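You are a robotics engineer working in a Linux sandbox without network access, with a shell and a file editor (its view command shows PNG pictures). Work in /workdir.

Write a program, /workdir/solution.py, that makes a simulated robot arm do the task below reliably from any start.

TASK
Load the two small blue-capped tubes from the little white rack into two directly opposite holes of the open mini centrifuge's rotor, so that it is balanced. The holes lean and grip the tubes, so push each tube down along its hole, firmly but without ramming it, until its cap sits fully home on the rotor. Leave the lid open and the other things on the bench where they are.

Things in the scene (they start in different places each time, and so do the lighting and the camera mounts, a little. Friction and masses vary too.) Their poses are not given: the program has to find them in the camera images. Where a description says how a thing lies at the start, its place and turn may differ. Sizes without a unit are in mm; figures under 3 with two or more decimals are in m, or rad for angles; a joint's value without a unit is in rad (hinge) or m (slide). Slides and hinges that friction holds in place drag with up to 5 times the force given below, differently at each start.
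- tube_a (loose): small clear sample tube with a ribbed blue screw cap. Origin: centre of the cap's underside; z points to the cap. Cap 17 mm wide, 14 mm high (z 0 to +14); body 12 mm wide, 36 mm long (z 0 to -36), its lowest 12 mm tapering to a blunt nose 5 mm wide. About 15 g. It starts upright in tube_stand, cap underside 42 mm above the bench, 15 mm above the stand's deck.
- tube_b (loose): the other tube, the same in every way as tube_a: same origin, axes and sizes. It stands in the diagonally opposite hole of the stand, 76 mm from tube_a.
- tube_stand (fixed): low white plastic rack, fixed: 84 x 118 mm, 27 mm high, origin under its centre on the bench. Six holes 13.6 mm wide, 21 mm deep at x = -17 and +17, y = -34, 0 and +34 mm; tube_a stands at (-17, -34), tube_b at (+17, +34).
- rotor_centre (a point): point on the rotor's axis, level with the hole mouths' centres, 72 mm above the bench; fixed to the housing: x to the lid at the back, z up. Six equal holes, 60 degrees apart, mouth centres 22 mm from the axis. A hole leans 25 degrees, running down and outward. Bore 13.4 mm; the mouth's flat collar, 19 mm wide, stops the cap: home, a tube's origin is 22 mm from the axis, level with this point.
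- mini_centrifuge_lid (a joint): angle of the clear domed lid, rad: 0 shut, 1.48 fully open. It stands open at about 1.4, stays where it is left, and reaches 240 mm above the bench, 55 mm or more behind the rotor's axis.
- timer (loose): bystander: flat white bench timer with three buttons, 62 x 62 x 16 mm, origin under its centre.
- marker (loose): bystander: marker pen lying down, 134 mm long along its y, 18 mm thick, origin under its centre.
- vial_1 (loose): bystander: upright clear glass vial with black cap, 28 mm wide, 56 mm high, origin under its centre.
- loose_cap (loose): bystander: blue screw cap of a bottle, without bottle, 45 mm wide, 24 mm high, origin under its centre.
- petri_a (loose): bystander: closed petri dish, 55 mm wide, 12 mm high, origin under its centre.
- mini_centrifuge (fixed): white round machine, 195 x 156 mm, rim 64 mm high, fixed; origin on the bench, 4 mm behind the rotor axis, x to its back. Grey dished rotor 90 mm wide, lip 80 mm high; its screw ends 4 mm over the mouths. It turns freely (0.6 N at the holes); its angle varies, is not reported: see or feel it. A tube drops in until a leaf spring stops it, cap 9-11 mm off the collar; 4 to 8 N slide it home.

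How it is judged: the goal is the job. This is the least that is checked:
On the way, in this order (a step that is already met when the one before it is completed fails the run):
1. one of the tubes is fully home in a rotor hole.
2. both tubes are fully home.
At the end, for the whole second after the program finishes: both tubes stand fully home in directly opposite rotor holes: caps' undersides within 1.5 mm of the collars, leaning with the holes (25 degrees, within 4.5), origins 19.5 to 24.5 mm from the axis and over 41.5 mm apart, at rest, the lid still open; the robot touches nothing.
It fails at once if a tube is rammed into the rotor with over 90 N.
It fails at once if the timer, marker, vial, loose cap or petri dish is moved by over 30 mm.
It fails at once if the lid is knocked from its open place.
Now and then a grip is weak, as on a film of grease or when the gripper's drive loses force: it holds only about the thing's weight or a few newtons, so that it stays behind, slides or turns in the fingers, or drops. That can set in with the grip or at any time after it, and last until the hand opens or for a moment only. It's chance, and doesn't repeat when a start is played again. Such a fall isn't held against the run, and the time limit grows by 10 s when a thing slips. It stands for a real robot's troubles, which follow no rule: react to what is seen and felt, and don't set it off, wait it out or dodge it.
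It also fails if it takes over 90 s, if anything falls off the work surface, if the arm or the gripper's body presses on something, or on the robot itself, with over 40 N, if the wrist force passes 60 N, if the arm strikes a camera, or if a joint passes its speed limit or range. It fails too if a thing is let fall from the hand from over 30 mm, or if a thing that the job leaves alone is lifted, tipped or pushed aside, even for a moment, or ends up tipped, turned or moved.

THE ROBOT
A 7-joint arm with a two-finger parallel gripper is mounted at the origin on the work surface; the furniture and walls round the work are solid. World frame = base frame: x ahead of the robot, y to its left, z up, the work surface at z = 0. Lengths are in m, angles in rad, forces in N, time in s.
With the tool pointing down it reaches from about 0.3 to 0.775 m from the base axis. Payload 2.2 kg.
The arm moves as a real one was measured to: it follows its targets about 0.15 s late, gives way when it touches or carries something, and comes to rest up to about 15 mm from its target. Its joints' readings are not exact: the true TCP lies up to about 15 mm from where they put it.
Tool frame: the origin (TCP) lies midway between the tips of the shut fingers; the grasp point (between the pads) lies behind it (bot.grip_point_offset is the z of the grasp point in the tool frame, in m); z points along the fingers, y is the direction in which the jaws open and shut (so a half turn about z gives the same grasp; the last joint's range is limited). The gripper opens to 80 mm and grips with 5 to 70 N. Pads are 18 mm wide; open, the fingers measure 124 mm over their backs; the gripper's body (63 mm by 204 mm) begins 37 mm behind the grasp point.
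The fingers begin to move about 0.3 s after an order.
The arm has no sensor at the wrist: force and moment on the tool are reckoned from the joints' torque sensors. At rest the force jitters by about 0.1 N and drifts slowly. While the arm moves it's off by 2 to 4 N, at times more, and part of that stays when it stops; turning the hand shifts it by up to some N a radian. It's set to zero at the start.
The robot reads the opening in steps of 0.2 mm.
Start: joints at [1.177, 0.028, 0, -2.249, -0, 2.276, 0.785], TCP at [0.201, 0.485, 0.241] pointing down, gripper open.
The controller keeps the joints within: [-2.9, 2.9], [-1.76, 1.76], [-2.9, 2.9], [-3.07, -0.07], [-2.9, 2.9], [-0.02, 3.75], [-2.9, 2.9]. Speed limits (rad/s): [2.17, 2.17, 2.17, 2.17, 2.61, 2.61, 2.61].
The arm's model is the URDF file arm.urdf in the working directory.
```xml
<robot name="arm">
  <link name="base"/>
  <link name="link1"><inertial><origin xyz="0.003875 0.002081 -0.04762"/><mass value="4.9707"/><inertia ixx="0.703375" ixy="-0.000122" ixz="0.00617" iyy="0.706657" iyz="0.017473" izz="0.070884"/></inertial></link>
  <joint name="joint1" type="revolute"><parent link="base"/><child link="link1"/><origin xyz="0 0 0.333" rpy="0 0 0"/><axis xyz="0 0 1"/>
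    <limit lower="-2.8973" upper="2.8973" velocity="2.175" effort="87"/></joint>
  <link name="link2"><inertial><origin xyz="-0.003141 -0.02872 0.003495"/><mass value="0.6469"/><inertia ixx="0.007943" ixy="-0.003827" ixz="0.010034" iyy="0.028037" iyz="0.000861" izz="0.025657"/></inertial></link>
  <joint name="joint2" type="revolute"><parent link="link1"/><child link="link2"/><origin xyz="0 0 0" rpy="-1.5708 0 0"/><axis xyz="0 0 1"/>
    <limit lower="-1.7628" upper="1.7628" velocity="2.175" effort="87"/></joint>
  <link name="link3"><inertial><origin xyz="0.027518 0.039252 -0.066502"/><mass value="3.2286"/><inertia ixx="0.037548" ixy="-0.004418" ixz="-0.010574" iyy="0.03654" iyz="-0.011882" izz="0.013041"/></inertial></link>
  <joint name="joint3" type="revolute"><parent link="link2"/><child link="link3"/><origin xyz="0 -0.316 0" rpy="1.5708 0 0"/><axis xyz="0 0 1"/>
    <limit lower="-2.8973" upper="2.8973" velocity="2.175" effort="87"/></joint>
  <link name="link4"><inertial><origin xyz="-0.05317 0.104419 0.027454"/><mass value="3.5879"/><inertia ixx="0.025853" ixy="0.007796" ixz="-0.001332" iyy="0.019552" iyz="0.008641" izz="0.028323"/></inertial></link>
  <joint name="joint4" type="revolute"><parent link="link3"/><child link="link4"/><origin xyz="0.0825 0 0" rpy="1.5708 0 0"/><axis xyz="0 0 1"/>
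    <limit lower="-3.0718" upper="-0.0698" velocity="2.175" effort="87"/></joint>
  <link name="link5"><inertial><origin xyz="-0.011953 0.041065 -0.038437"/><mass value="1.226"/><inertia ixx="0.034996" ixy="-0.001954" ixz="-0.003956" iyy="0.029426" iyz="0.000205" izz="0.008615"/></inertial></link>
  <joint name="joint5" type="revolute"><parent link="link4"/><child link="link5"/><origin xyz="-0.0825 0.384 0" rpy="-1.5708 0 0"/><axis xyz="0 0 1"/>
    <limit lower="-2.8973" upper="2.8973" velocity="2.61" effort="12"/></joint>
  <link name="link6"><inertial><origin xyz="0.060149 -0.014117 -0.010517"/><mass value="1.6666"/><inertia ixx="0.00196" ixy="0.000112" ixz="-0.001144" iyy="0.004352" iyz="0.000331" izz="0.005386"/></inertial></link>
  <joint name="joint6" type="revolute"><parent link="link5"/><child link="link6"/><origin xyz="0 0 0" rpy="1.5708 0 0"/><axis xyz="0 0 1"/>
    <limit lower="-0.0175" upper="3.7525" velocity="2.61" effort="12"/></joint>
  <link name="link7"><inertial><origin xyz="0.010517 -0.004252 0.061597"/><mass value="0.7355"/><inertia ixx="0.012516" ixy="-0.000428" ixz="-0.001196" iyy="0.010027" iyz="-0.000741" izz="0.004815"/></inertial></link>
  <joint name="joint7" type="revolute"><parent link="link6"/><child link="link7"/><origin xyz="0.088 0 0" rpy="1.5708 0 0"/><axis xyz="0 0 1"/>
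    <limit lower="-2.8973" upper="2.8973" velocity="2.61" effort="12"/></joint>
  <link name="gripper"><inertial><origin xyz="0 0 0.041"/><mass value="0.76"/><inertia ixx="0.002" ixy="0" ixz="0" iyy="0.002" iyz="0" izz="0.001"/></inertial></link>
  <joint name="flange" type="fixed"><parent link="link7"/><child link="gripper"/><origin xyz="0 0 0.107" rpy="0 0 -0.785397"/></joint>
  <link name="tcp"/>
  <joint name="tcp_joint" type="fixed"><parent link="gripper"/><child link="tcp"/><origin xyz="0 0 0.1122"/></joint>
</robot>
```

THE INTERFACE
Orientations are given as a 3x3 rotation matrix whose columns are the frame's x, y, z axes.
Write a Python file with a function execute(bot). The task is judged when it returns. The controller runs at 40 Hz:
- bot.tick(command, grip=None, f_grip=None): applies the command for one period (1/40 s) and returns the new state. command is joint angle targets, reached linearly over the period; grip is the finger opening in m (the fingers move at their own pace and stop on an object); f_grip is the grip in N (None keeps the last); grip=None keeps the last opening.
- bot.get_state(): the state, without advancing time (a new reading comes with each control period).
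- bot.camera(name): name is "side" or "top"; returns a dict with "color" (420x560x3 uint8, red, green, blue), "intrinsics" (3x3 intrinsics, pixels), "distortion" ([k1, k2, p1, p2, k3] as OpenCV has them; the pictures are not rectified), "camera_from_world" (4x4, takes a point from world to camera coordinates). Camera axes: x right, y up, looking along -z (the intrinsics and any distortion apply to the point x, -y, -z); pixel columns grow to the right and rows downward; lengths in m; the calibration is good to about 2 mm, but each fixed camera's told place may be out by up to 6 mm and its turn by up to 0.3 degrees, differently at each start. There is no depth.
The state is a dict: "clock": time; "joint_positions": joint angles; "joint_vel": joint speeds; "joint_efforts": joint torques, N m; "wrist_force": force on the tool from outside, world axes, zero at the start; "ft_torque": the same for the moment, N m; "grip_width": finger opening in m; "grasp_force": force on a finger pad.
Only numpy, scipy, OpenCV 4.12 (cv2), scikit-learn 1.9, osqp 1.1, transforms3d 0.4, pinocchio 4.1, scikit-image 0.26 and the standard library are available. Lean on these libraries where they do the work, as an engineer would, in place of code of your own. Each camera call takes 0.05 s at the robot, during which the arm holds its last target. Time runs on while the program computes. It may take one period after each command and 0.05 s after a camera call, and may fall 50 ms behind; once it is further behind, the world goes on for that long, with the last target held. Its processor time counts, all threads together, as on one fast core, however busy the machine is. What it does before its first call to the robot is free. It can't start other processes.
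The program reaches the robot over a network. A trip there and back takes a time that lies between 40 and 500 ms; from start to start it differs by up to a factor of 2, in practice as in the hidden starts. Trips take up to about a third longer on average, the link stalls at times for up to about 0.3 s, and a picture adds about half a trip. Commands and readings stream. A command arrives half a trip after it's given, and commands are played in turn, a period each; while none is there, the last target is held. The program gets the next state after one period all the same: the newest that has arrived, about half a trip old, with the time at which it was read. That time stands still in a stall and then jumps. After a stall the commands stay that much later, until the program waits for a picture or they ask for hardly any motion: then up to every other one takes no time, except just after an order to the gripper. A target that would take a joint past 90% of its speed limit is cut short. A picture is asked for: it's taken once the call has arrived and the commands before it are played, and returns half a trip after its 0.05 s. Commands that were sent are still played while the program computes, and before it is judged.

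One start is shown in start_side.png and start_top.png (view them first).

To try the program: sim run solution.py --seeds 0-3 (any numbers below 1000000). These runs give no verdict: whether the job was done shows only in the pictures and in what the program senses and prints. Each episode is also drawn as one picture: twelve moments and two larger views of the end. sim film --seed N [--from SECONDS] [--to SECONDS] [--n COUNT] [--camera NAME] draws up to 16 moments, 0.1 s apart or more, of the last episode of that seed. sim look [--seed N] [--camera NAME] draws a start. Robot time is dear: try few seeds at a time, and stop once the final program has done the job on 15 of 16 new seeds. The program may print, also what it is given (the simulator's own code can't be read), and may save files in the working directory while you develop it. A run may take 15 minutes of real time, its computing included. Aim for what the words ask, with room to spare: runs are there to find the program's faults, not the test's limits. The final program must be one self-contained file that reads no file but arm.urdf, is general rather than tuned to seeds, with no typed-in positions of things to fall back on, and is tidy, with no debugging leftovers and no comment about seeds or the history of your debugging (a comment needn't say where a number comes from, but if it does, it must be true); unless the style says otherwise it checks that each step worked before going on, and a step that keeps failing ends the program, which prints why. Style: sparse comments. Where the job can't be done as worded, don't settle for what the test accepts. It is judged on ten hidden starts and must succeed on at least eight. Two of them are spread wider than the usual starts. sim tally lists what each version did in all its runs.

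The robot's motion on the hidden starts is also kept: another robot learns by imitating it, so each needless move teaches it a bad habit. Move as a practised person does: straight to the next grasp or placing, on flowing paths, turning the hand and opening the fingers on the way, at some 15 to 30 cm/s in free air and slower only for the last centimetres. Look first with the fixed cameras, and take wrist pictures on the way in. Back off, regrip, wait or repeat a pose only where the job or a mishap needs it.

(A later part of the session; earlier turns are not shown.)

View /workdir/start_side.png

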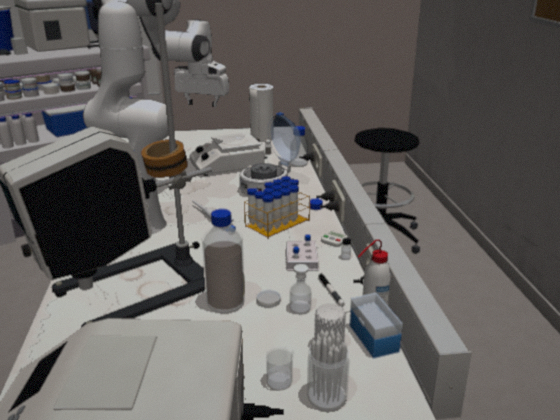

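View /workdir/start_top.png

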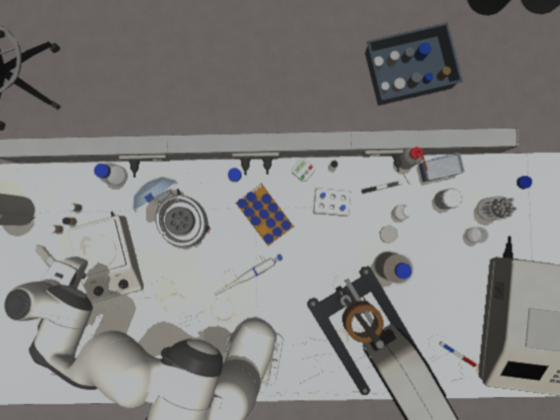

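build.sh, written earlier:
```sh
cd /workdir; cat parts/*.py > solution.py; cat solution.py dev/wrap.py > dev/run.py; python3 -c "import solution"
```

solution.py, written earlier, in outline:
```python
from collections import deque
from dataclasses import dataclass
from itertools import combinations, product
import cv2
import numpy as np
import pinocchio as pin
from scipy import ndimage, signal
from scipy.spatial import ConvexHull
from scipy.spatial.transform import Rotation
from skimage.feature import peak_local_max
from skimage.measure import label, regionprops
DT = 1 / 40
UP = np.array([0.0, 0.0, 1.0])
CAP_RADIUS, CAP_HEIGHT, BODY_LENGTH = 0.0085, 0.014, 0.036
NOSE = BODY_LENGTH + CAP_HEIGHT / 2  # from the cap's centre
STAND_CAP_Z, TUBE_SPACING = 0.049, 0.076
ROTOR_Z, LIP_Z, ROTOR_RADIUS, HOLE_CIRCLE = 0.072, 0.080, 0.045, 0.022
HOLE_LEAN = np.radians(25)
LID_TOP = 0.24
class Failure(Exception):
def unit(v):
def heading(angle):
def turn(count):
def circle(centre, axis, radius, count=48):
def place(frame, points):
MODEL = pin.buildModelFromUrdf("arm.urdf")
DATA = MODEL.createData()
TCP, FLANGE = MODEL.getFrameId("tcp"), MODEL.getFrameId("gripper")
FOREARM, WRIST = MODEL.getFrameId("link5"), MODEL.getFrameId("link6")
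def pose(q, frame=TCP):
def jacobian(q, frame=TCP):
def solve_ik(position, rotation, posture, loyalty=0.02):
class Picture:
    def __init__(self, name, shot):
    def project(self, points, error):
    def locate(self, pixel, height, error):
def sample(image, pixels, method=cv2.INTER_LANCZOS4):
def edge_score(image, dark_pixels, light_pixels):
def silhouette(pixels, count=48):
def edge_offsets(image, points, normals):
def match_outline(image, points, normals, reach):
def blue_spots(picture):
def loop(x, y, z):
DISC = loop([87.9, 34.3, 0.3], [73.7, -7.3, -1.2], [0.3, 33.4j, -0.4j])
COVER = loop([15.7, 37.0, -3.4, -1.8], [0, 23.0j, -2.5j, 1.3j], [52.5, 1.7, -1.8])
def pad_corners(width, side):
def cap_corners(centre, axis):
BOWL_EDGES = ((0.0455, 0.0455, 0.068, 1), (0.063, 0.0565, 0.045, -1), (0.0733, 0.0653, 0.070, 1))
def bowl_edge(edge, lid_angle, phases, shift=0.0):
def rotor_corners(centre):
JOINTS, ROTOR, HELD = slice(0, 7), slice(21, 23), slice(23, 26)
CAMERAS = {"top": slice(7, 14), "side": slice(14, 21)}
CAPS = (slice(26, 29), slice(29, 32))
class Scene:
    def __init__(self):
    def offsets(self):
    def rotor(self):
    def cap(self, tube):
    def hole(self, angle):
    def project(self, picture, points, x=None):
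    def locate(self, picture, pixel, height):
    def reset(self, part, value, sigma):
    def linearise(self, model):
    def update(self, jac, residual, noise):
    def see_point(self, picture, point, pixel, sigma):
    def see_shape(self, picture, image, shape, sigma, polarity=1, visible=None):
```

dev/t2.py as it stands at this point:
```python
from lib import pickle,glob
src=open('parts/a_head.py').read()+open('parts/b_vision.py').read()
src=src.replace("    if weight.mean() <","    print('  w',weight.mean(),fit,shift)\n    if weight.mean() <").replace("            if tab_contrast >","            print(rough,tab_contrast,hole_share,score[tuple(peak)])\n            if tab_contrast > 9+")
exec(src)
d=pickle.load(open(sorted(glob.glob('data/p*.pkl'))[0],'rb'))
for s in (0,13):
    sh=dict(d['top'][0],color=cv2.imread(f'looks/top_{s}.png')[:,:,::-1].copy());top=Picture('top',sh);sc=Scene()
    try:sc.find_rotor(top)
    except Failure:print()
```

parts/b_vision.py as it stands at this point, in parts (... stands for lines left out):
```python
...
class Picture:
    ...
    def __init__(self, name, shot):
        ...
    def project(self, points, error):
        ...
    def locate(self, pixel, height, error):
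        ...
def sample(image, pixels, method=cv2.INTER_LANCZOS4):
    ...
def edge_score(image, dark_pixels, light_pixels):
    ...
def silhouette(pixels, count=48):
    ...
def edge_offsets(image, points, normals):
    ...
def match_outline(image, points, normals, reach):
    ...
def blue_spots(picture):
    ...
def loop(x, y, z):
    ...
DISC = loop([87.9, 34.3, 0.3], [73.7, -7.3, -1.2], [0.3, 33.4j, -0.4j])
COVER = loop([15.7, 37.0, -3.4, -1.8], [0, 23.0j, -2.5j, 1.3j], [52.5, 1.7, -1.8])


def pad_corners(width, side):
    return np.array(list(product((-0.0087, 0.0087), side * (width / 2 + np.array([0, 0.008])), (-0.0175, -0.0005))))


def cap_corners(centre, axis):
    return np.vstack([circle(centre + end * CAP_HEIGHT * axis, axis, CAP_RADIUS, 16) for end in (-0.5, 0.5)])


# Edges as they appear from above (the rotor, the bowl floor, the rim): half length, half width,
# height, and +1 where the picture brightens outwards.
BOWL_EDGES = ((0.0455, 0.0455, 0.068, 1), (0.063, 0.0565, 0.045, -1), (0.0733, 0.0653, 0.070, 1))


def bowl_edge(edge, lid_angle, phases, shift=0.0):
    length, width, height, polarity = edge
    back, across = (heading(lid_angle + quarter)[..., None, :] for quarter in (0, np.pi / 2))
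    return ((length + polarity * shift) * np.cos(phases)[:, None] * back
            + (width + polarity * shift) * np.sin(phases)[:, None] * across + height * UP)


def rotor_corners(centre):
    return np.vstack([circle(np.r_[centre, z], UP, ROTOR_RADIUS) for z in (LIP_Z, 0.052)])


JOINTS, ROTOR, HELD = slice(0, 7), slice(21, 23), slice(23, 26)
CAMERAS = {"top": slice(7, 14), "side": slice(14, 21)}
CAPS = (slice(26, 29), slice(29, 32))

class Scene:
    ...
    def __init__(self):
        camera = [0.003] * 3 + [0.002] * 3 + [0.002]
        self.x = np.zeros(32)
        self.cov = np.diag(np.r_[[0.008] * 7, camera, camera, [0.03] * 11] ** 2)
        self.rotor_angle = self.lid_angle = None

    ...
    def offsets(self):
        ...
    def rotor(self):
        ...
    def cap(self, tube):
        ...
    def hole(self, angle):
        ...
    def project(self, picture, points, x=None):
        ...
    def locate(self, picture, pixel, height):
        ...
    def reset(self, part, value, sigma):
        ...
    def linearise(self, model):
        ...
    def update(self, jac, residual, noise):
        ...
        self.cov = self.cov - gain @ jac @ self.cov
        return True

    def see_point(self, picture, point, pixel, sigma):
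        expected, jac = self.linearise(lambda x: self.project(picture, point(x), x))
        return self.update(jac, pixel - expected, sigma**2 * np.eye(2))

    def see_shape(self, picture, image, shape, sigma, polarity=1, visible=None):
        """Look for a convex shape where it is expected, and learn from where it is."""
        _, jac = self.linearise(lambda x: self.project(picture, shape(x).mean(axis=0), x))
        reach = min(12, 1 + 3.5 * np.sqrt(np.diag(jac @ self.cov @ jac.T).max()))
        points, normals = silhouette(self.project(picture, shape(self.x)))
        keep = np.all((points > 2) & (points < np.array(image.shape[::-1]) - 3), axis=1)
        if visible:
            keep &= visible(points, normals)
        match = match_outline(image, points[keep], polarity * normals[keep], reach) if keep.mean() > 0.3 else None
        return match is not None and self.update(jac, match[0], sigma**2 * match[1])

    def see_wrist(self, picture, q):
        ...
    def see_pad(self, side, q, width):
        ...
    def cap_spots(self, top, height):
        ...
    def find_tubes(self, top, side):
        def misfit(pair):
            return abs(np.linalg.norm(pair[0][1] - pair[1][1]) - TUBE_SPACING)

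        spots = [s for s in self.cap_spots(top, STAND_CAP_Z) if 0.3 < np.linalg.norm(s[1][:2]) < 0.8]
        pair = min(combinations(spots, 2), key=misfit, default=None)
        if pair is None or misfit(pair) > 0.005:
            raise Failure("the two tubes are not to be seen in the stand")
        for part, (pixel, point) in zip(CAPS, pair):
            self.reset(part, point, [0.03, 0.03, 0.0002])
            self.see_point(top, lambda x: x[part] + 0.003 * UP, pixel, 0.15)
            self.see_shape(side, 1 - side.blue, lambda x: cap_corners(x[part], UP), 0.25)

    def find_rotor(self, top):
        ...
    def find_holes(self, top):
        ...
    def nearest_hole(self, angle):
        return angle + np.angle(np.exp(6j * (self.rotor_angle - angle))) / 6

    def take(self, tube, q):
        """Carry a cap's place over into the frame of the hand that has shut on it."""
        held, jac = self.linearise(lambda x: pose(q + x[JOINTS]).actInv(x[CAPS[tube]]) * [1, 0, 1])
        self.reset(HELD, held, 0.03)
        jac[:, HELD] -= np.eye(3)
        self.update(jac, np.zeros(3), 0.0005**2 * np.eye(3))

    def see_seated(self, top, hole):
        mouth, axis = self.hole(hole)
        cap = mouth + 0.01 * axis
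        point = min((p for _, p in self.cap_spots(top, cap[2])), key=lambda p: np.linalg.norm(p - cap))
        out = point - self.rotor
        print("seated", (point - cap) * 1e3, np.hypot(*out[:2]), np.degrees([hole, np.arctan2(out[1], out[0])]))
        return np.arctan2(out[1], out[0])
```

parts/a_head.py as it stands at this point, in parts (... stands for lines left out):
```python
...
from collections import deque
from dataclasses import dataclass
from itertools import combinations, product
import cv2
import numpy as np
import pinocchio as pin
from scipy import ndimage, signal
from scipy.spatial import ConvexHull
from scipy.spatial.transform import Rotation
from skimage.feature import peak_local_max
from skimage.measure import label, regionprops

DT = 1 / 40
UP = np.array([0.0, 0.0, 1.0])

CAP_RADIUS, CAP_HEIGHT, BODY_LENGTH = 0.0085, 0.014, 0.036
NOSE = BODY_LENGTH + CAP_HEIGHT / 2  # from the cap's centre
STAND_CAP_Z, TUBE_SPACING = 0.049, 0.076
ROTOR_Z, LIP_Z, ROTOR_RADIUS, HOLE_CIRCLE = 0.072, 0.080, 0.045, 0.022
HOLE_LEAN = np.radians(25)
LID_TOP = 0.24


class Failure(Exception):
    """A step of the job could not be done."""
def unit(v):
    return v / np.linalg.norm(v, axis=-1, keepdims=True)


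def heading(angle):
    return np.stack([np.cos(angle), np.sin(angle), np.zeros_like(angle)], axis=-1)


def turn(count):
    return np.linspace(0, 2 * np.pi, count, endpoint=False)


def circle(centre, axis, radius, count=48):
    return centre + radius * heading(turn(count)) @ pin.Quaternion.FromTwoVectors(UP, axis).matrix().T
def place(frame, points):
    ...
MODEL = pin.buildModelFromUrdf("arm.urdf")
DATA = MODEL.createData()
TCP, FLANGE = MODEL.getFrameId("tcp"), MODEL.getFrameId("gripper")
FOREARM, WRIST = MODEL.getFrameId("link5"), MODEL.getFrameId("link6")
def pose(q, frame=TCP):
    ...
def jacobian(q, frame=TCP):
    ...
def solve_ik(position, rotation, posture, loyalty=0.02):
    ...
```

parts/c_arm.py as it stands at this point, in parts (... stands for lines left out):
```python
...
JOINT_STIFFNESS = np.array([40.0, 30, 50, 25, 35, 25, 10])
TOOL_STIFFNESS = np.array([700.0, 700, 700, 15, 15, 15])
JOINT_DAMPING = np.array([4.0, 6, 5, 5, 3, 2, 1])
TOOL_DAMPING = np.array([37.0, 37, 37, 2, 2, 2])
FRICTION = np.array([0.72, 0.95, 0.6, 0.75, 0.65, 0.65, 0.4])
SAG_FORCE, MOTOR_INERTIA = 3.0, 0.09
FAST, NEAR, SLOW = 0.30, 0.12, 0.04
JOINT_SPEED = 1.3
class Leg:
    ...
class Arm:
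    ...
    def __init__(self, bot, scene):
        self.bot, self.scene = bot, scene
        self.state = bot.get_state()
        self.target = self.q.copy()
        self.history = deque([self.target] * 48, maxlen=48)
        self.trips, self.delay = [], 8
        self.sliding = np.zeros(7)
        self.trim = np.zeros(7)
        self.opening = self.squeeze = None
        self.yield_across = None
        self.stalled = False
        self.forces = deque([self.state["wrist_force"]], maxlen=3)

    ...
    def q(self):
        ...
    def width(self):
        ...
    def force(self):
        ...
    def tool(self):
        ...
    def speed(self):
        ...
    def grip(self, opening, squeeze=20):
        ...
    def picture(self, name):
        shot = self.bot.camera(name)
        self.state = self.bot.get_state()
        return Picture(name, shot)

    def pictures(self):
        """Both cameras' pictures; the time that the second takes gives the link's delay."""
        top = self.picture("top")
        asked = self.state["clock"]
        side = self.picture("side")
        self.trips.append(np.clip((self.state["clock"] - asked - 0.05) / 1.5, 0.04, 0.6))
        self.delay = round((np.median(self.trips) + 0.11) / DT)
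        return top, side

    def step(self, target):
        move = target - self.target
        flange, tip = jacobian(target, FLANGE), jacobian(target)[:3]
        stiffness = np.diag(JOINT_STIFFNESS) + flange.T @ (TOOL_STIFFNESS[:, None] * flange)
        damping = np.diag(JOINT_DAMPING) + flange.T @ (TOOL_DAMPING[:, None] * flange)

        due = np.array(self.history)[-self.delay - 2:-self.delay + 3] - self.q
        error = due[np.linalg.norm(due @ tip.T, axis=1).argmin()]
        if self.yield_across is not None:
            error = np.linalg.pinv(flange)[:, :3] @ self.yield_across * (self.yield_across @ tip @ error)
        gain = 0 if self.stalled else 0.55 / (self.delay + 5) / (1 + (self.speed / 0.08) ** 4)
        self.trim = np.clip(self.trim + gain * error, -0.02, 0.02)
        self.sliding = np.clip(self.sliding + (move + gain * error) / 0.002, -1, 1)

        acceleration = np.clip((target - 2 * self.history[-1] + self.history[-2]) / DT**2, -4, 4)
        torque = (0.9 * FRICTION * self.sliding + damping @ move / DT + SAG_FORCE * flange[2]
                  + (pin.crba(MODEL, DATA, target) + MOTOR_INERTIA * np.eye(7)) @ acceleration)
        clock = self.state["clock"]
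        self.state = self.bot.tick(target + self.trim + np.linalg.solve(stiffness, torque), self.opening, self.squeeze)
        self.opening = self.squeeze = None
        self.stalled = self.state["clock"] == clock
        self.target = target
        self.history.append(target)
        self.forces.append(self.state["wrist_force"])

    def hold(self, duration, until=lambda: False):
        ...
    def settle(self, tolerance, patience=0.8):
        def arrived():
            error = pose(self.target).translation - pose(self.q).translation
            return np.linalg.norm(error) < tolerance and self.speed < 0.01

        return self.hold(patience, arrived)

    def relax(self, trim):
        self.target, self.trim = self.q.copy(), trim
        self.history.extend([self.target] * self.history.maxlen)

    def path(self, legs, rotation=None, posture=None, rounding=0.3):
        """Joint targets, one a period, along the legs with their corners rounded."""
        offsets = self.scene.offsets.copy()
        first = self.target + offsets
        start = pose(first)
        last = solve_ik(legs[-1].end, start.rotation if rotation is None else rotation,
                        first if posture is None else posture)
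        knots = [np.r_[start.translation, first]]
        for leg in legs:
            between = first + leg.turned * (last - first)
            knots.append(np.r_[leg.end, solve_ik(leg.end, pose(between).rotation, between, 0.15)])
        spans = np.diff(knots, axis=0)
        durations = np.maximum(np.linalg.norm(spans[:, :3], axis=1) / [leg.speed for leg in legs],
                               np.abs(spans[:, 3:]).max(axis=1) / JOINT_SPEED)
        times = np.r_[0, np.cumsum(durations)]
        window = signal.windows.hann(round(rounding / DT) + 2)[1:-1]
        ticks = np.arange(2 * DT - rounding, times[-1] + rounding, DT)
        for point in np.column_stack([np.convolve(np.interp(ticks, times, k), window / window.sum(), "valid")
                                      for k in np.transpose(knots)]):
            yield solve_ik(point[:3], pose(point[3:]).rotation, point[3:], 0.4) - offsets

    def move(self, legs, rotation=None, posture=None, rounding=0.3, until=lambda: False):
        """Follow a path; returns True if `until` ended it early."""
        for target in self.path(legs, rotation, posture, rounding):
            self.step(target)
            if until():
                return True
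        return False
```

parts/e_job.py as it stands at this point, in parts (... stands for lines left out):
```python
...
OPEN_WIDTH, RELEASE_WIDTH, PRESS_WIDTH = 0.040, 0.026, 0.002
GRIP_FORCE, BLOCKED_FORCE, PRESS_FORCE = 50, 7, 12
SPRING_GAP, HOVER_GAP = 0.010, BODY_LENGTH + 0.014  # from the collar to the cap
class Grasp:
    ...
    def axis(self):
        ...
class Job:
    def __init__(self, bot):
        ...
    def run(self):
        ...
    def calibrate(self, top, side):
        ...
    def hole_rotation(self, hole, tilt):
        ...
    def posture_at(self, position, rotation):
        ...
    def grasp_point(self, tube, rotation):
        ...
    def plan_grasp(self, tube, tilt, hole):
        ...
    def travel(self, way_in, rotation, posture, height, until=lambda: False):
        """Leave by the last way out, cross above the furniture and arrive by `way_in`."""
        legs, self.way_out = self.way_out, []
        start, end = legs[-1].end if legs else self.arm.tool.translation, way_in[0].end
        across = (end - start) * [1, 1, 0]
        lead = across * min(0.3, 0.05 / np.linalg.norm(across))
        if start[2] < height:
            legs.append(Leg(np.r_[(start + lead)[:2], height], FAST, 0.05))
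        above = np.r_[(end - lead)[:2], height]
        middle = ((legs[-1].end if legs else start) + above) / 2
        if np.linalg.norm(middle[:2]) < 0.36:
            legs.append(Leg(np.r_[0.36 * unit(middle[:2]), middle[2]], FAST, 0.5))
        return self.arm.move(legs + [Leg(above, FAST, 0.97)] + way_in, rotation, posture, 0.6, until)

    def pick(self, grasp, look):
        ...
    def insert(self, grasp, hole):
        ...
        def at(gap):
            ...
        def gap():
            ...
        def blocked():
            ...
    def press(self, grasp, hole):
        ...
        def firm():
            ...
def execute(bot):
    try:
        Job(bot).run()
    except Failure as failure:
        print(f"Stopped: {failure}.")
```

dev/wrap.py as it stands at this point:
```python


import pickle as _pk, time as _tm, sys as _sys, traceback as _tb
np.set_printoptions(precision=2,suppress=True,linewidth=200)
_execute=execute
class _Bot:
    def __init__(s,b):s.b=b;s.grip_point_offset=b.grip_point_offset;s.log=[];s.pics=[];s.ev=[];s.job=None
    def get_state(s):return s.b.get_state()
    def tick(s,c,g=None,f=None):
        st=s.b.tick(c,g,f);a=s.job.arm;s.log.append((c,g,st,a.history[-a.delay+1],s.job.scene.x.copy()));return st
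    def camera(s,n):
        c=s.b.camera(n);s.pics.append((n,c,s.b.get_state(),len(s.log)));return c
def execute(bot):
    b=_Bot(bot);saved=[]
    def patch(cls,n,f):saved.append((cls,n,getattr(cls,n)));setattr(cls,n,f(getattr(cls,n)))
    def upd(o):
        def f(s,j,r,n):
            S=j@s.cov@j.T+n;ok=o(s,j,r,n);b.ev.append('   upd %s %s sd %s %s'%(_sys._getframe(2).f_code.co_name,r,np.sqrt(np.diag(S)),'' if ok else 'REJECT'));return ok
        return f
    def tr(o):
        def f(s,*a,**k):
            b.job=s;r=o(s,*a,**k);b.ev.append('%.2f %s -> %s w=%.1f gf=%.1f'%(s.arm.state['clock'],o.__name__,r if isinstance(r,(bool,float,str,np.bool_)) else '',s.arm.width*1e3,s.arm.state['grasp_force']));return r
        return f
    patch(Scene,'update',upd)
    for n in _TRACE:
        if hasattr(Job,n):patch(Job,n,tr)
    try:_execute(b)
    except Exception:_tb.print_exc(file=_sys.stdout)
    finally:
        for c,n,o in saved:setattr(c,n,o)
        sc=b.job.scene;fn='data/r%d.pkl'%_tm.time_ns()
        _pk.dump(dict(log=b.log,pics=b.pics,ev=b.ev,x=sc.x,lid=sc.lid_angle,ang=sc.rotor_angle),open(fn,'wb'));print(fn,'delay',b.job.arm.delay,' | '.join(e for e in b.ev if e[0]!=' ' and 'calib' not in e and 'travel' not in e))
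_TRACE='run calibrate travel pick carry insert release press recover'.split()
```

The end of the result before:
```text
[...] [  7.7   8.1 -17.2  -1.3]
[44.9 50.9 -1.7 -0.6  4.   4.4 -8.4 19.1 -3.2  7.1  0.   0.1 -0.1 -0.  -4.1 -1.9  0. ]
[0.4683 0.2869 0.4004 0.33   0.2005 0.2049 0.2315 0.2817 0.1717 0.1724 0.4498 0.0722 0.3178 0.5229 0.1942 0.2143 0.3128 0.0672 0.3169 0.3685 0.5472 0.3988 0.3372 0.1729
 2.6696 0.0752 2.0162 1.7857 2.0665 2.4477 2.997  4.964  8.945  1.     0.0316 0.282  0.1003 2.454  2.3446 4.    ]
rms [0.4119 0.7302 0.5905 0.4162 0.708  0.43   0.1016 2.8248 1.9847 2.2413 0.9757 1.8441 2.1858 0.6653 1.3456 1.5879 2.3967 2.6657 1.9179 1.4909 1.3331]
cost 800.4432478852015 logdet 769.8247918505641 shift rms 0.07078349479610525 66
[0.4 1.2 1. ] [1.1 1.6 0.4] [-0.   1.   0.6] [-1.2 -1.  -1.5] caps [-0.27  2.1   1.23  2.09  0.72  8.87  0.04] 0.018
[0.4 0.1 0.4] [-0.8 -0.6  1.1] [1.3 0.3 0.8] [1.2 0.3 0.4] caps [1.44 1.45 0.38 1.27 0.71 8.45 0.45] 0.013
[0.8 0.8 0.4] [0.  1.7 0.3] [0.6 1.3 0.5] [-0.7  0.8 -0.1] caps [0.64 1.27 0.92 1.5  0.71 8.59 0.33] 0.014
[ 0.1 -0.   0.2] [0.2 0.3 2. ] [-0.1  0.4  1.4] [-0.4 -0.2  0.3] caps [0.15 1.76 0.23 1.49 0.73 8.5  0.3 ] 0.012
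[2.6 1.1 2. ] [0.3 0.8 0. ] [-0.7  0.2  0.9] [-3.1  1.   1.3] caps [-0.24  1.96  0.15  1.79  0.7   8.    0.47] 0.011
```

```bash
cd /workdir; python3 - <<'E'
import re
s=open('parts/b_vision.py').read()
s=re.sub(r"DISC = loop.*","DISC = loop([88.8, 34.2], [72.7, -7.6, -1.3], [-0.5, 33.3j, -0.9j])",s)
s=re.sub(r"COVER = loop.*","COVER = loop([16.5, 36.5, -3.9, -1.5], [0, 23.1j, -2.6j, 1.6j], [52.4, 1.3, -1.8])\n# This arm's mean joint offsets from the same fit; only the filter's first guess.\nUSUAL_OFFSETS = np.array([-1.5, 8.2, 5.0, -7.0, 17.0, 0.0, 5.0]) / 1000",s)
s=s.replace("(-0.0087, 0.0087)","(-0.008, 0.008)").replace("(-0.0175, -0.0005)","(-0.0174, -0.0014)").replace("[0.008] * 7","[0.005] * 7")
s=re.sub(r"BOWL_EDGES = .*","BOWL_EDGES = ((0.0455, 0.0455, 0.062, 1), (0.063, 0.0565, 0.039, -1), (0.073, 0.065, 0.064, 1))",s)
s=s.replace("for z in (LIP_Z, 0.052)])","for z in (0.074, 0.046)])").replace("def rotor_corners(centre):\n",'def rotor_corners(centre):\n    """The cylinder that the rotor appears to be in the blurred top view."""\n')
s=s.replace("        self.x = np.zeros(32)\n","        self.x = np.r_[USUAL_OFFSETS, np.zeros(25)]\n")
s=s.replace("        self.rotor_angle = self.lid_angle = None\n","        self.axes = [UP, UP]\n        self.rotor_angle = self.lid_angle = self.stand = None\n")
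s=s.replace('''            self.see_shape(side, 1 - side.blue, lambda x: cap_corners(x[part], UP), 0.25)
''','''            self.see_shape(side, 1 - side.blue, lambda x: x[part] + CAP_BLUR, 0.3)
        diagonal = self.cap(1) - self.cap(0)
        self.stand = (self.cap(0) + self.cap(1)) / 2, bearing(diagonal) - np.arctan2(34, 17)
''').replace("x[part] + 0.003 * UP","x[part] + 0.004 * UP")
a=s.index("def cap_corners");b=s.index("# Edges as they")
s=s[:a]+s[b:]
s=s.replace("# This arm's mean","CAP_BLUR = np.vstack([circle(z * UP, UP, 0.0067, 16) for z in (-0.0055, 0.0055)])  # a cap's apparent size\n# This arm's mean").replace("from the same fit;","as fitted to pictures;")
s=s.replace(", polarity=1, visible=None",", polarity=1").replace("        if visible:\n            keep &= visible(points, normals)\n","").replace("keep.mean() > 0.3","keep.mean() > 0.6")
s=s[:s.index("    def see_seated")]+'''    def cap_in_rotor(self, top, hole, gap=0.0):
        """Present angle of a hole if a cap is seen in it, this far off the collar; otherwise None."""
        mouth, axis = self.hole(hole)
        expected = mouth + (gap + 0.01) * axis - self.rotor
        for _, point in self.cap_spots(top, ROTOR_Z + expected[2]):
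            out = point - self.rotor
            turned = wrap(bearing(out) - hole)
            if abs(np.hypot(*out[:2]) - np.hypot(*expected[:2])) < 0.004 and abs(turned) < 0.8:
                return hole + turned
        return None

    def still_in_place(self, tube, side, earlier_side):
        patch = self.project(side, self.cap(tube)) + np.array(list(product(range(-4, 5), repeat=2)))
        now, before = sample(side.blue, patch), sample(earlier_side.blue, patch)
        return self.axes[tube] is UP and min(now.max(), before.max()) > 0.15 and np.corrcoef(now, before)[0, 1] > 0.8

    def find_fallen(self, tube, pictures, earlier_pictures, other_cap):
        """Look for a cap that was not there at the start, and for the way its tube lies."""
        (top, side), (earlier_top, earlier_side) = pictures, earlier_pictures
        for pixel, _ in self.cap_spots(top, 0.03):
            if np.linalg.norm(pixel - self.project(top, other_cap)) < 4:
                continue
            unmoved = np.linalg.norm(pixel - self.project(top, self.cap(tube))) < 4
            if sample(earlier_top.blue, pixel[None])[0] > 0.2 and not unmoved:
                continue
            ray = np.array([self.locate(top, pixel, z + 0.003) - 0.003 * UP for z in np.arange(0, 0.14, 0.001)])
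            fresh = side.blue if unmoved else side.blue - earlier_side.blue.clip(0)
            blue = sample(cv2.GaussianBlur(fresh, (0, 0), 1.5), self.project(side, ray))
            height = ray[blue.argmax(), 2] - 0.002 if blue.max() > 0.1 else 0
            on_stand = np.all(np.abs(Rotation.from_euler("z", -self.stand[1]).apply(ray[35] - self.stand[0])[:2])
                              < STAND_SIZE[:2] + 0.005)
            rests = [STAND_SIZE[2] + LYING_CAP_Z, STAND_CAP_Z] if on_stand else []
            rest = min([LYING_CAP_Z] + rests, key=lambda z: abs(z - height))
            if abs(rest - height) > 0.012:
                raise Failure("a tube has fallen where it can't be picked up")
            self.reset(CAPS[tube], ray[round(rest / 0.001)], 0.001)
            self.axes[tube] = UP if rest == STAND_CAP_Z else self.lying_axis(tube, pictures, earlier_pictures)
            return True
        return False

    def lying_axis(self, tube, pictures, earlier_pictures):
        """The clear body shows as a narrow streak of change that runs out from the cap."""
        axes = np.cos(LYING_PITCH) * heading(turn(120)) + np.sin(LYING_PITCH) * UP
        body = self.cap(tube) - np.linspace(0.014, 0.038, 9)[:, None, None] * axes
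        score = 0
        for now, before in zip(pictures, earlier_pictures):
            change = np.log((now.grey + 0.05) / (before.grey + 0.05))
            change[cv2.dilate(before.blue, np.ones((3, 3))) > 0.1] = 0
            change = np.clip(128 + 100 * change, 0, 255).astype(np.uint8)
            streaks = cv2.absdiff(change, cv2.medianBlur(change, 15)).astype(np.float32)
            score = score + np.tanh(sample(streaks, self.project(now, body)) / 15).mean(axis=0)
        return axes[ndimage.gaussian_filter1d(score, 3, mode="wrap").argmax()]


'''
s=s.replace("angle + np.angle(np.exp(6j * (self.rotor_angle - angle))) / 6","angle + wrap(6 * (self.rotor_angle - angle)) / 6")
open('parts/b_vision.py','w').write(s)

s=open('parts/a_head.py').read()
s=s.replace("NOSE = BODY_LENGTH + CAP_HEIGHT / 2  # from the cap's centre\n","LYING_CAP_Z, LYING_PITCH = 0.009, np.radians(6)\nSTAND_SIZE = np.array([0.042, 0.059, 0.027])  # half length, half width, height\n").replace("CAP_RADIUS, CAP_HEIGHT, BODY_LENGTH = 0.0085, ","CAP_HEIGHT, BODY_LENGTH = ").replace("LIP_Z, ","").replace("0.072, 0.080,","0.072,")
s=s.replace("def turn(count)",'''def bearing(vector):
    return np.arctan2(vector[1], vector[0])


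def wrap(angle):
    return (angle + np.pi) % (2 * np.pi) - np.pi


def turn(count)''')
open('parts/a_head.py','w').write(s)

s=open('parts/c_arm.py').read()
s=s.replace("self.trips, self.delay = [], 8","self.trips, self.delay, self.backlog = [], 8, 0").replace("] * 48, maxlen=48","] * 64, maxlen=64")
s=s.replace("        self.state = self.bot.get_state()\n        return","        self.state, self.backlog = self.bot.get_state(), 0\n        return")
s=s.replace("[-self.delay - 2:","[-self.delay - self.backlog - 2:").replace("        self.target = target\n","        self.backlog += self.stalled\n        self.target = target\n")
s=s.replace("np.median(self.trips)","min(self.trips)")
s=s.replace("            knots.append(np.r_[leg.end, solve_ik(leg.end, pose(between).rotation, between, 0.15)])","            loyalty = 0.6 if 0 < leg.turned < 1 else 0.12\n            knots.append(np.r_[leg.end, solve_ik(leg.end, pose(between).rotation, between, loyalty)])")
s=s.replace('''            self.step(target)
            if until():
                return True
        return False
''','''            self.step(target)
            if until():
                self.brake()
                return True
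        return False

    def brake(self):
        move = self.history[-1] - self.history[-2]
        for share in np.linspace(1, 0, round(np.abs(move).max() / DT**2 / 4) + 1)[1:]:
            self.step(self.target + share * move)
''').replace("    def relax(self, trim):\n",'    def relax(self, trim):\n        """Stop pushing: aim at where the arm is, with the trim it had before the contact."""\n        self.yield_across = None\n')
open('parts/c_arm.py','w').write(s)

s=open('parts/d_plan.py').read()
s=s[:s.index("TRAVEL_Z")]+'''# Angle between hand and tube about the jaw axis, such that at the rotor the hand leans away from the lid.
BACK_TILT, FRONT_TILT, LYING_TILTS = np.radians(-13), np.radians(28), np.radians([45, 53, 61])
GRASP_DEPTH = 0.007  # of the cap's centre behind the fingertips
PAD_HALF_WIDTH = 0.0087


@dataclass
class Grasp:
    tube: int
    tilt: float
    facing: int  # -1: the hand is turned by half a turn
    depth: float
    opening: float
    rotation: np.ndarray = None
    posture: np.ndarray = None

    def hand(self, axis, forward):
        """The hand's orientation for this tube axis, with the jaws square to `forward`."""
        jaw = self.facing * unit(np.cross(forward, axis))
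        tilt = Rotation.from_euler("y", self.facing * self.tilt).as_matrix()
        return np.column_stack([np.cross(axis, jaw), jaw, -axis]) @ tilt

    def at_hole(self, scene, hole):
        return self.hand(scene.hole(hole)[1], heading(scene.lid_angle))

    def point(self, scene):
        return scene.cap(self.tube) + self.depth * self.rotation[:, 2]


def obstacles(scene):
    lid = scene.rotor + 0.09 * heading(scene.lid_angle)
    return np.vstack([FURNITURE, [*lid[:2], scene.lid_angle, 0.035, 0.08, LID_TOP + 0.01],
                      [*scene.rotor[:2], scene.lid_angle, 0.08, 0.07, 0.064],
                      [*scene.stand[0][:2], scene.stand[1], *STAND_SIZE]])


def distances(points, boxes):
    flat = (points[:, None, :2] - boxes[:, :2]) @ [1, 1j] * np.exp(-1j * boxes[:, 2])
    outside = np.stack(np.broadcast_arrays(np.abs(flat.real), np.abs(flat.imag), points[:, 2:]), -1) - boxes[:, 3:]
    return (np.linalg.norm(outside.clip(0), axis=-1) + outside.max(axis=-1).clip(None, 0)).min(axis=1)


def clearance(q, boxes):
    return min((distances(place(pose(q, frame), spheres[:, :3]), boxes) - spheres[:, 3]).min()
               for frame, spheres in ((TCP, HAND_SPHERES), (FOREARM, FOREARM_SPHERES)))


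def finger_clearance(q, opening, boxes):
    backs = [[x, side * (opening / 2 + thickness), z] for x, side, (thickness, z)
             in product((-0.009, 0.009), (-1, 1), ((0.008, 0), (0.013, -0.02), (0.022, -0.045)))]
    return distances(place(pose(q), backs), boxes).min()


def joint_margin(q):
    return np.minimum(q - MODEL.lowerPositionLimit, MODEL.upperPositionLimit - q).min()


def posture_at(position, rotation):
    wrist_turn = wrap(bearing(position) - bearing(rotation[:, 1]) - np.pi / 4)
    return solve_ik(position, rotation, np.array([bearing(position), 0.4, 0, -2.1, 0, 2.5, wrist_turn]), 0.06)


def plan_grasp(scene, tube, hole):
    """The grasp that keeps clear of things and needs the least turning on the way to the hole."""
    axis, boxes = scene.axes[tube], obstacles(scene)
    if axis is UP:
        tilt = BACK_TILT if np.cos(hole - scene.lid_angle) > 0 else FRONT_TILT
        options = [(Grasp(tube, tilt, 1, GRASP_DEPTH, 0.04), heading(yaw)) for yaw in np.radians(range(-100, 101, 10))]
    else:
        options = []
        for tilt, facing in product(LYING_TILTS, (1, -1)):
            lean = np.pi / 2 - tilt - LYING_PITCH
            depth = (LYING_CAP_Z - 0.002 - PAD_HALF_WIDTH * np.sin(lean)) / np.cos(lean)
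            options.append((Grasp(tube, tilt, facing, depth, 0.032), -UP))
    rated = []
    for grasp, forward in options:
        grasp.rotation = grasp.hand(axis, forward)
        q = grasp.posture = posture_at(grasp.point(scene), grasp.rotation)
        at_hole = grasp.at_hole(scene, hole)
        goal = posture_at(scene.rotor + 0.03 * UP, at_hole)
        room, margin = clearance(q, boxes), min(joint_margin(q), joint_margin(goal))
        if room > -0.003 and margin > 0.08 and finger_clearance(q, grasp.opening, boxes) > -0.002:
            turning = np.linalg.norm(q - goal) + 0.7 * np.linalg.norm(pin.log3(at_hole @ grasp.rotation.T))
            rated.append((turning + 200 * max(0, 0.025 - room) + 20 * max(0, 0.25 - margin), grasp))
    if not rated:
        raise Failure("there is no room to grasp a tube")
    return min(rated, key=lambda option: option[0])[1]


'''
open('parts/d_plan.py','w').write(s)
E
cat > parts/e_job.py <<'E'
# ---------------------------------------------------------------- the job

RELEASE_WIDTH, PRESS_WIDTH, EMPTY_WIDTH = 0.026, 0.002, 0.008
GRIP_FORCE, WEAK_GRIP, BLOCKED_FORCE, PRESS_FORCES = 50, 2, 7, (12, 22)
SPRING_GAP, ENTERED_GAP, HOVER_GAP = 0.010, 0.023, BODY_LENGTH + 0.014  # from the collar to the cap
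CARRY_Z, EMPTY_Z = 0.2, 0.17
# Where to try next, outwards and sideways, when the tube's nose lands beside the hole.
SEARCH = np.array([[4, 0], [-4, 0], [9, 0], [2, 5], [2, -5], [14, 0], [-9, 0]]) / 1000
MAX_MISHAPS = 4


class Slip(Exception):
    """The tube is no longer where the hand should have it."""


class Job:
    def __init__(self, bot):
        self.scene = Scene()
        self.arm = Arm(bot, self.scene)
        self.way_out = []
        self.first_pictures = None
        self.seen_at_rotor = False
        self.back = None  # angle of the chosen hole on the lid's side
        self.loaded = {}  # tube: 0 for the back hole, pi for the front one

    def run(self):
        scene = self.scene
        top, side = self.first_pictures = self.arm.pictures()
        scene.find_rotor(top)
        scene.find_tubes(top, side)
        self.calibrate(top, side)
        self.back = scene.nearest_hole(scene.lid_angle)
        for tube in sorted((0, 1), key=lambda tube: scene.cap(tube)[0]):
            self.load(tube)
        self.withdraw()
        self.check_loaded(self.arm.picture("top"))
        print("Both tubes are home in opposite holes.")

    def load(self, tube):
        for _ in range(MAX_MISHAPS):
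            slot = self.choose_slot(tube)
            grasp = plan_grasp(self.scene, tube, self.back + slot)
            try:
                self.pick(grasp)
                self.insert(grasp, self.back + slot)
                self.press(grasp, self.back + slot)
            except Slip as slip:
                print(f"Mishap: {slip}; looking for the tube.")
                if not self.recover(grasp, self.back + slot):
                    continue
            self.loaded[tube] = slot
            return
        raise Failure("a tube keeps slipping")

    def choose_slot(self, tube):
        """A tube picked up lying is held at such a slant that only the front hole can take it."""
        slots = (0, np.pi) if self.scene.axes[tube] is UP else (np.pi,)
        free = [slot for slot in slots if slot not in self.loaded.values()]
        if not free:
            raise Failure("the fallen tube can't be brought to the free hole")
        return free[0]

    def calibrate(self, top, side):
        self.scene.see_wrist(top, self.arm.q)
        self.scene.see_wrist(side, self.arm.q)
        if self.arm.width > 0.035:
            self.scene.see_pad(side, self.arm.q, self.arm.width)

    def check_loaded(self, top):
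        """See that the loaded tubes are in their holes, and how far the rotor has turned."""
        angles = [self.scene.cap_in_rotor(top, self.back + slot) for slot in self.loaded.values()]
        if None in angles:
            raise Failure("a pressed tube is not to be seen in its hole")
        backs = np.array(angles) - list(self.loaded.values())
        if np.ptp(backs) > 0.5:
            raise Failure("the tubes are not in opposite holes")
        self.back = backs.mean()

    def travel(self, way_in, rotation, posture, height, until=lambda: False):
        """Leave by the last way out, cross above the furniture and arrive by `way_in`."""
        legs, self.way_out = self.way_out, []
        start, end = legs[-1].end if legs else self.arm.aim, way_in[0].end
        across = (end - start) * [1, 1, 0]
        distance = np.linalg.norm(across)
        if distance > 0.02:
            lead = across * min(0.3, 0.05 / distance)
            if start[2] < height - 0.01:
                start = np.r_[(start + lead)[:2], height]
                legs.append(Leg(start, FAST, 0.05))
            above = np.r_[(end - lead)[:2], height]
            middle = (start + above) / 2
            if distance > 0.4 and np.linalg.norm(middle[:2]) < 0.36:
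                legs.append(Leg(np.r_[0.36 * unit(middle[:2]), middle[2]], FAST, 0.5))
            legs.append(Leg(above, FAST, 0.97))
        return self.arm.move(legs + way_in, rotation, posture, 0.6, until)

    def withdraw(self):
        """Move towards the base, out of the top camera's view of the rotor."""
        aside = np.r_[self.scene.x[ROTOR], CARRY_Z] - 0.14 * heading(0.2)
        legs, self.way_out = self.way_out, []
        self.arm.move(legs + [Leg(aside, 0.25, 0.5)], rounding=0.5)
        self.arm.hold(0.1)

    def pick(self, grasp):
        arm, scene = self.arm, self.scene
        point = grasp.point(scene)
        arm.grip(grasp.opening)
        way_in = [Leg(point + 0.045 * UP, 0.22)]
        if self.loaded and scene.axes[grasp.tube] is UP:
            way_in += [Leg(point + 0.015 * UP, NEAR), Leg(point, SLOW)]
            self.travel(way_in, grasp.rotation, grasp.posture, EMPTY_Z)
        else:
            self.travel(way_in + [Leg(point + 0.03 * UP, NEAR)], grasp.rotation, grasp.posture, EMPTY_Z)
            arm.hold(0.15)
            self.calibrate(*arm.pictures())
            point, rest = grasp.point(scene), arm.force
            if arm.move([Leg(point + 0.016 * UP, 0.06), Leg(point, SLOW)],
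                        until=lambda: (arm.force - rest)[2] > 10):
                self.way_out = [Leg(point + 0.035 * UP, NEAR, 0)]
                raise Slip("the fingers landed on something")
        arm.settle(0.002)
        self.shut()
        if self.loaded:
            self.check_loaded(arm.picture("top"))
        self.confirm_grip(grasp)

    def shut(self):
        self.arm.grip(0, GRIP_FORCE)
        self.arm.hold(0.35)

    def confirm_grip(self, grasp):
        arm = self.arm
        arm.yield_across = UP
        arm.hold(1.0, lambda: arm.width < 0.0175 and arm.state["grasp_force"] > WEAK_GRIP)
        arm.yield_across = None
        self.way_out = [Leg(arm.aim + 0.035 * UP, NEAR, 0)]
        if not 0.013 < arm.width < 0.018:
            self.release(grasp.opening)
            raise Slip("the fingers did not shut on the cap")
        self.scene.take(grasp.tube, arm.q)

    def release(self, opening=RELEASE_WIDTH):
        self.arm.grip(opening)
        if not self.arm.hold(2.0, lambda: self.arm.width > opening - 0.007):
            raise Failure("the gripper does not open")

    def carry(self, grasp, way_in, rotation, until):
        """Travel with the tube; a grip that fails while the tube is still in the stand is taken afresh."""
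        arm = self.arm
        origin, posture = arm.aim, posture_at(way_in[-1].end, rotation)

        def weak():
            return arm.state["grasp_force"] < WEAK_GRIP and np.linalg.norm(arm.aim - origin) < 0.02

        for _ in range(MAX_MISHAPS):
            ended = self.travel(way_in, rotation, posture, CARRY_Z, lambda: self.empty() or weak() or until())
            if self.empty():
                raise Slip("the tube slipped out of the fingers")
            if np.linalg.norm(arm.aim - origin) > 0.05:
                return ended
            print("Mishap: the grip is weak; gripping again.")
            arm.move([Leg(origin, SLOW)])
            self.release()
            self.shut()
            self.confirm_grip(grasp)
        raise Failure("the grip stays weak")

    def empty(self):
        return self.arm.width < EMPTY_WIDTH

    def insert(self, grasp, hole):
        """Bring the tube to its hole, slide it in as far as the leaf spring and let go."""
        arm, scene = self.arm, self.scene
        rotation, axis = grasp.at_hole(scene, hole), scene.hole(hole)[1]
        sideways = heading(hole + np.pi / 2)
        shift, rest, trim = np.zeros(3), arm.force, arm.trim

        def at(gap):
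            return scene.hole(hole)[0] + shift + (gap + CAP_HEIGHT / 2) * axis - rotation @ scene.x[HELD]

        def gap():
            return np.linalg.norm(arm.tool.translation - at(0))

        def slide_in():
            return [Leg(at(BODY_LENGTH + 0.007), 0.025), Leg(at(SPRING_GAP), 0.03)]

        def blocked():
            nonlocal rest, trim
            if gap() > HOVER_GAP - 0.002:
                rest, trim = arm.force, arm.trim
            push = (arm.force - rest) @ axis
            arm.yield_across = axis if gap() < BODY_LENGTH - 0.002 or push > 3 else None
            return push > BLOCKED_FORCE

        way_in = [Leg(at(HOVER_GAP + 0.02), 0.2), Leg(at(HOVER_GAP), 0.06)]
        if self.seen_at_rotor:
            stopped = self.carry(grasp, way_in + slide_in(), rotation, blocked)
        else:
            self.carry(grasp, way_in, rotation, blocked)
            arm.hold(0.1)
            self.calibrate(*arm.pictures())
            self.seen_at_rotor = True
            stopped = arm.move(slide_in(), rotation, until=blocked)
        trials = iter(SEARCH)
        while stopped and gap() > ENTERED_GAP:
            arm.hold(0.25)
            if blocked():
                arm.relax(trim)
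                lift = Leg(at(max(gap(), BODY_LENGTH) + 0.007), 0.06)
                trial = next(trials, None)
                if trial is None:
                    arm.move([lift])
                    raise Failure("the tube does not find its hole")
                print("Mishap: the tube landed beside the hole; trying next to it.")
                step = trial @ [np.cross(sideways, axis), sideways] - shift
                shift = shift + step
                arm.move([lift, Leg(lift.end + step, SLOW)], rotation)
            stopped = arm.move(slide_in()[1:], rotation, until=blocked)
        self.release()
        arm.relax(trim) if stopped else None
        arm.yield_across = None

    def press(self, grasp, hole, from_afar=False):
        """Push the cap home with the leading edge of the shut fingertips."""
        arm = self.arm
        mouth, axis = self.scene.hole(hole)
        rotation = grasp.at_hole(self.scene, hole)
        edge = np.array([-PAD_HALF_WIDTH * grasp.facing * np.sign(grasp.tilt), 0, 0])
        home = mouth + CAP_HEIGHT * axis - rotation @ edge
        above = home + (SPRING_GAP + 0.005) * axis
        if from_afar:
            self.travel([Leg(above + 0.03 * axis, 0.2), Leg(above, 0.06)], rotation, posture_at(above, rotation), EMPTY_Z)
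        for force in PRESS_FORCES:
            arm.move([Leg(above, 0.08)], rotation, rounding=0.2)
            arm.grip(PRESS_WIDTH)
            arm.hold(1.5, lambda: arm.width < RELEASE_WIDTH - 0.001)
            rest, trim = arm.force, arm.trim

            def firm():
                push = (arm.force - rest) @ axis
                if push > 3:
                    arm.yield_across = axis
                return push > force and arm.speed < 0.015

            pressed = arm.move([Leg(home - 0.0012 * force * axis, 0.025)], until=firm) or arm.hold(0.8, firm)
            arm.hold(0.2)
            gap = (place(arm.tool, edge) - mouth) @ axis - CAP_HEIGHT
            arm.relax(trim)
            self.way_out = [Leg(home + 0.03 * axis, NEAR, 0)]
            if pressed and -0.006 < gap < 0.0025:
                return
        raise Slip("the cap did not go home")

    def recover(self, grasp, hole):
        """Find a lost tube again. If it has dropped into its hole, press it home and return True."""
        arm, scene, tube = self.arm, self.scene, grasp.tube
        start = self.way_out[-1].end if self.way_out else arm.aim
        self.way_out.append(Leg(np.r_[start[:2], max(start[2], EMPTY_Z)], 0.2, 0))
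        if scene.still_in_place(tube, arm.picture("side"), self.first_pictures[1]):
            self.way_out.pop()
            return False
        self.withdraw()
        for second_look in (False, True):
            if second_look:
                lookout = np.r_[scene.stand[0][:2], CARRY_Z]
                upright = np.diag([1.0, -1.0, -1.0])
                self.travel([Leg(lookout, FAST)], upright, posture_at(lookout, upright), CARRY_Z)
            pictures = arm.pictures()
            dropped_in = scene.cap_in_rotor(pictures[0], hole, SPRING_GAP)
            if dropped_in is not None:
                self.back += dropped_in - hole
                self.press(grasp, dropped_in, from_afar=True)
                return True
            if self.loaded:
                self.check_loaded(pictures[0])
                other = scene.hole(self.back + self.loaded[1 - tube])[0]
            else:
                scene.find_holes(pictures[0])
                self.back, other = scene.nearest_hole(scene.lid_angle), scene.cap(1 - tube)
            if scene.find_fallen(tube, pictures, self.first_pictures, other):
                return False
        raise Failure("a fallen tube is not to be seen")


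def execute(bot):
    try:
        Job(bot).run()
    except (Failure, Slip) as failure:
        print(f"Stopped: {failure}.")
E
python3 - <<'E'
s=open('/workdir/parts/e_job.py').read()
s=s.replace("        self.release()\n        arm.relax(trim) if stopped else None\n","        if stopped:\n            arm.relax(trim)\n        self.release()\n")
open('/workdir/parts/e_job.py','w').write(s)
s=open('/workdir/parts/c_arm.py').read()
s=s.replace("    @property\n    def speed","    @property\n    def aim(self):\n        return pose(self.target + self.scene.offsets).translation\n\n    @property\n    def speed")
open('/workdir/parts/c_arm.py','w').write(s)
s=open('/workdir/dev/wrap.py').read()
s=s.replace("    patch(Scene,'update',upd)\n","""    patch(Scene,'update',upd)
    def rel(o):
        def f(s,t):
            L=_sys._getframe(1).f_locals;g=L['gap'];b.ev.append('GAP %.1f F %.0f'%(1e3*(g() if callable(g) else g),(s.force-L['rest'])@L['axis']));return o(s,t)
        return f
    patch(Arm,'relax',rel)
""").replace("pick carry insert release press recover","pick insert press recover")
open('/workdir/dev/wrap.py','w').write(s)
E
sh dev/build.sh
cat > dev/geo.py <<'E'
# kinematic dry runs over random layouts: path clearance, joint speeds, limits
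import sys;sys.path.insert(0,'/workdir')
import solution as S,numpy as np,time
from solution import *
from concurrent.futures import ProcessPoolExecutor
np.set_printoptions(precision=3,suppress=True,linewidth=170)
class Bot:
    def __init__(s):s.q=np.array([1.177,.028,0,-2.249,0,2.276,.785]);s.t=0;s.w=.08;s.Q=[];s.C=[]
    def get_state(s):return dict(clock=s.t,joint_positions=s.q,joint_vel=np.zeros(7),wrist_force=np.zeros(3),grip_width=s.w,grasp_force=50)
def step(a,t):
    b=a.bot;b.q=t;b.t+=DT;b.Q.append(t+a.scene.offsets);b.C.append(b.w==.0146)
    if a.opening is not None:b.w=a.opening or .0146
    a.opening=None;a.state=b.get_state();a.target=t;a.history.append(t)
Arm.step=step;Arm.picture=lambda s,n:None;Job.calibrate=lambda *a:None;Job.check_loaded=lambda *a:None
def trial(a):
    seed,lying=a;r=np.random.default_rng(seed);b=Bot();j=Job(b);sc=j.scene
    sc.x[ROTOR]=r.uniform([.37,.15],[.47,.31]);sc.lid_angle=np.radians(r.uniform(28,62));j.back=sc.lid_angle+r.uniform(-.53,.53)
    while True:
        c=np.r_[r.uniform([.34,-.39],[.53,-.21]),.049];an=np.radians(r.uniform(-25,50));d=Rotation.from_euler('z',an).apply([.017,.034,0]);sc.stand=c,an
        if distances(c+Rotation.from_euler('z',an).apply([[x,y,0] for x in(-.042,0,.042) for y in(-.059,0,.059)]),FURNITURE).min()>.015:break
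    sc.x[26:29]=c-d;sc.x[29:32]=c+d
    try:
        for k,t in enumerate(sorted((0,1),key=lambda t:sc.cap(t)[0])):
            if lying and k:
                while True:
                    p=np.r_[r.uniform([.3,-.35],[.53,.15]),.009]
                    if distances(p[None],obstacles(sc))[0]>.012:break
                sc.x[CAPS[t]]=p;sc.axes[t]=np.cos(.1)*heading(r.uniform(0,6.28))+np.sin(.1)*UP;j.withdraw()
            h=j.back+k*np.pi;g=plan_grasp(sc,t,h);j.pick(g);j.insert(g,h);j.loaded[t]=k*np.pi
            m,ax=sc.hole(h);ang=np.degrees(np.linalg.norm(pin.log3(j.arm.tool.rotation@g.at_hole(sc,h).T)));j.way_out=[Leg(j.arm.aim+.03*ax,NEAR,0)]
        j.withdraw()
    except Failure as e:return [np.nan]*10
    Q=np.array(b.Q);B=obstacles(sc);cl=np.array([[clearance(q,B[i:i+1]) for i in range(len(B))] for q in Q[::4]]);i,k=np.unravel_index(cl.argmin(),cl.shape)
    nose=min(distances(place(pose(q),[[0,0,.038*c]]),FURNITURE)[0] for q,c in zip(Q[::3],b.C[::3]))
    return [cl.min(),k,i*.1,nose,abs(np.diff(Q,axis=0)).max()*40,abs(np.diff(Q,2,axis=0)).max()*1600,min(map(joint_margin,Q)),len(Q)*DT,ang,abs(np.diff(Q,axis=0)).sum()]
if __name__=='__main__':
  with ProcessPoolExecutor(4) as ex:
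    for ly in (0,1):
        R=np.array(list(ex.map(trial,[(s,ly) for s in range(120)])));print('refused',np.isnan(R[:,0]).sum());print(np.nanpercentile(R,[0,5,50,95,100],axis=0))
        for i in np.argsort(R[:,0])[:10]:print(i,R[i])
E
OMP_NUM_THREADS=1 python3 dev/geo.py
```

```text
refused 7
[[-0.034  3.     0.9    0.015  0.866  3.148 -0.004 19.625  0.    20.671]
 [ 0.001  4.6    2.38   0.027  0.909  3.285  0.05  20.145  0.    21.454]
 [ 0.011 10.    17.     0.037  1.324  3.853  0.209 21.125  0.002 24.628]
 [ 0.014 10.    18.8    0.038  1.375  4.696  0.37  22.27   0.01  27.609]
 [ 0.015 10.    19.3    0.038  1.391  5.137  0.421 22.475  0.017 29.497]]
112 [-0.034  8.    15.5    0.038  1.391  4.156  0.147 21.45   0.003 29.497]
108 [-0.007  5.     3.3    0.037  1.331  4.02   0.291 22.15   0.001 27.969]
63 [-0.     8.    16.4    0.037  1.179  3.213  0.257 22.45   0.    27.336]
20 [ 0.001  5.     3.3    0.037  1.019  4.116  0.138 21.875  0.    21.804]
49 [ 0.001  4.    15.     0.037  1.012  3.853  0.186 22.25   0.002 26.723]
107 [ 0.001  7.     5.2    0.037  0.959  3.874  0.201 21.925  0.003 23.466]
16 [ 0.001  4.    14.8    0.037  1.203  3.942  0.194 21.95   0.002 26.837]
59 [ 0.003  7.     5.1    0.037  1.318  3.875  0.258 22.225  0.001 28.053]
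80 [ 0.004  3.    19.3    0.037  1.04   4.247  0.147 20.825  0.001 21.372]
46 [ 0.005  6.     5.9    0.037  0.99   4.026  0.195 21.325  0.001 21.369]
refused 86
[[-0.02   0.     0.8    0.003  1.06   4.074 -0.391 21.375  0.001 23.947]
 [-0.011  0.     7.045  0.009  1.132  4.265 -0.288 21.808  0.001 25.337]
 [ 0.003  8.    15.7    0.037  1.376  5.109  0.077 23.025  0.011 27.442]
 [ 0.017 12.    17.67   0.038  1.558  6.926  0.192 24.093  0.07  30.93 ]
 [ 0.019 12.    18.2    0.038  1.612  7.525  0.207 24.15   0.076 31.253]]
2 [-0.02   8.    16.6    0.038  1.386  6.301 -0.107 22.85   0.006 30.509]
110 [-0.014  7.    14.8    0.037  1.38   4.35   0.103 23.025  0.02  29.287]
88 [-0.01   3.    17.8    0.037  1.246  5.162 -0.157 23.55   0.002 26.531]
9 [-0.009  7.    13.9    0.037  1.372  4.967 -0.106 22.75   0.006 29.872]
97 [-0.007  8.    13.4    0.019  1.497  4.947 -0.154 21.775  0.001 26.243]
83 [-0.004  8.    13.3    0.006  1.434  6.397 -0.098 22.4    0.019 28.154]
109 [-0.003 11.    18.2    0.037  1.35   4.637  0.189 24.125  0.018 26.381]
52 [-0.003  3.    16.6    0.038  1.158  4.525  0.1   22.275  0.012 26.86 ]
8 [-0.003  8.    17.6    0.037  1.323  5.162 -0.391 24.075  0.006 30.925]
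43 [-0.002  3.    15.6    0.037  1.322  5.124  0.074 22.575  0.034 27.6  ]
```

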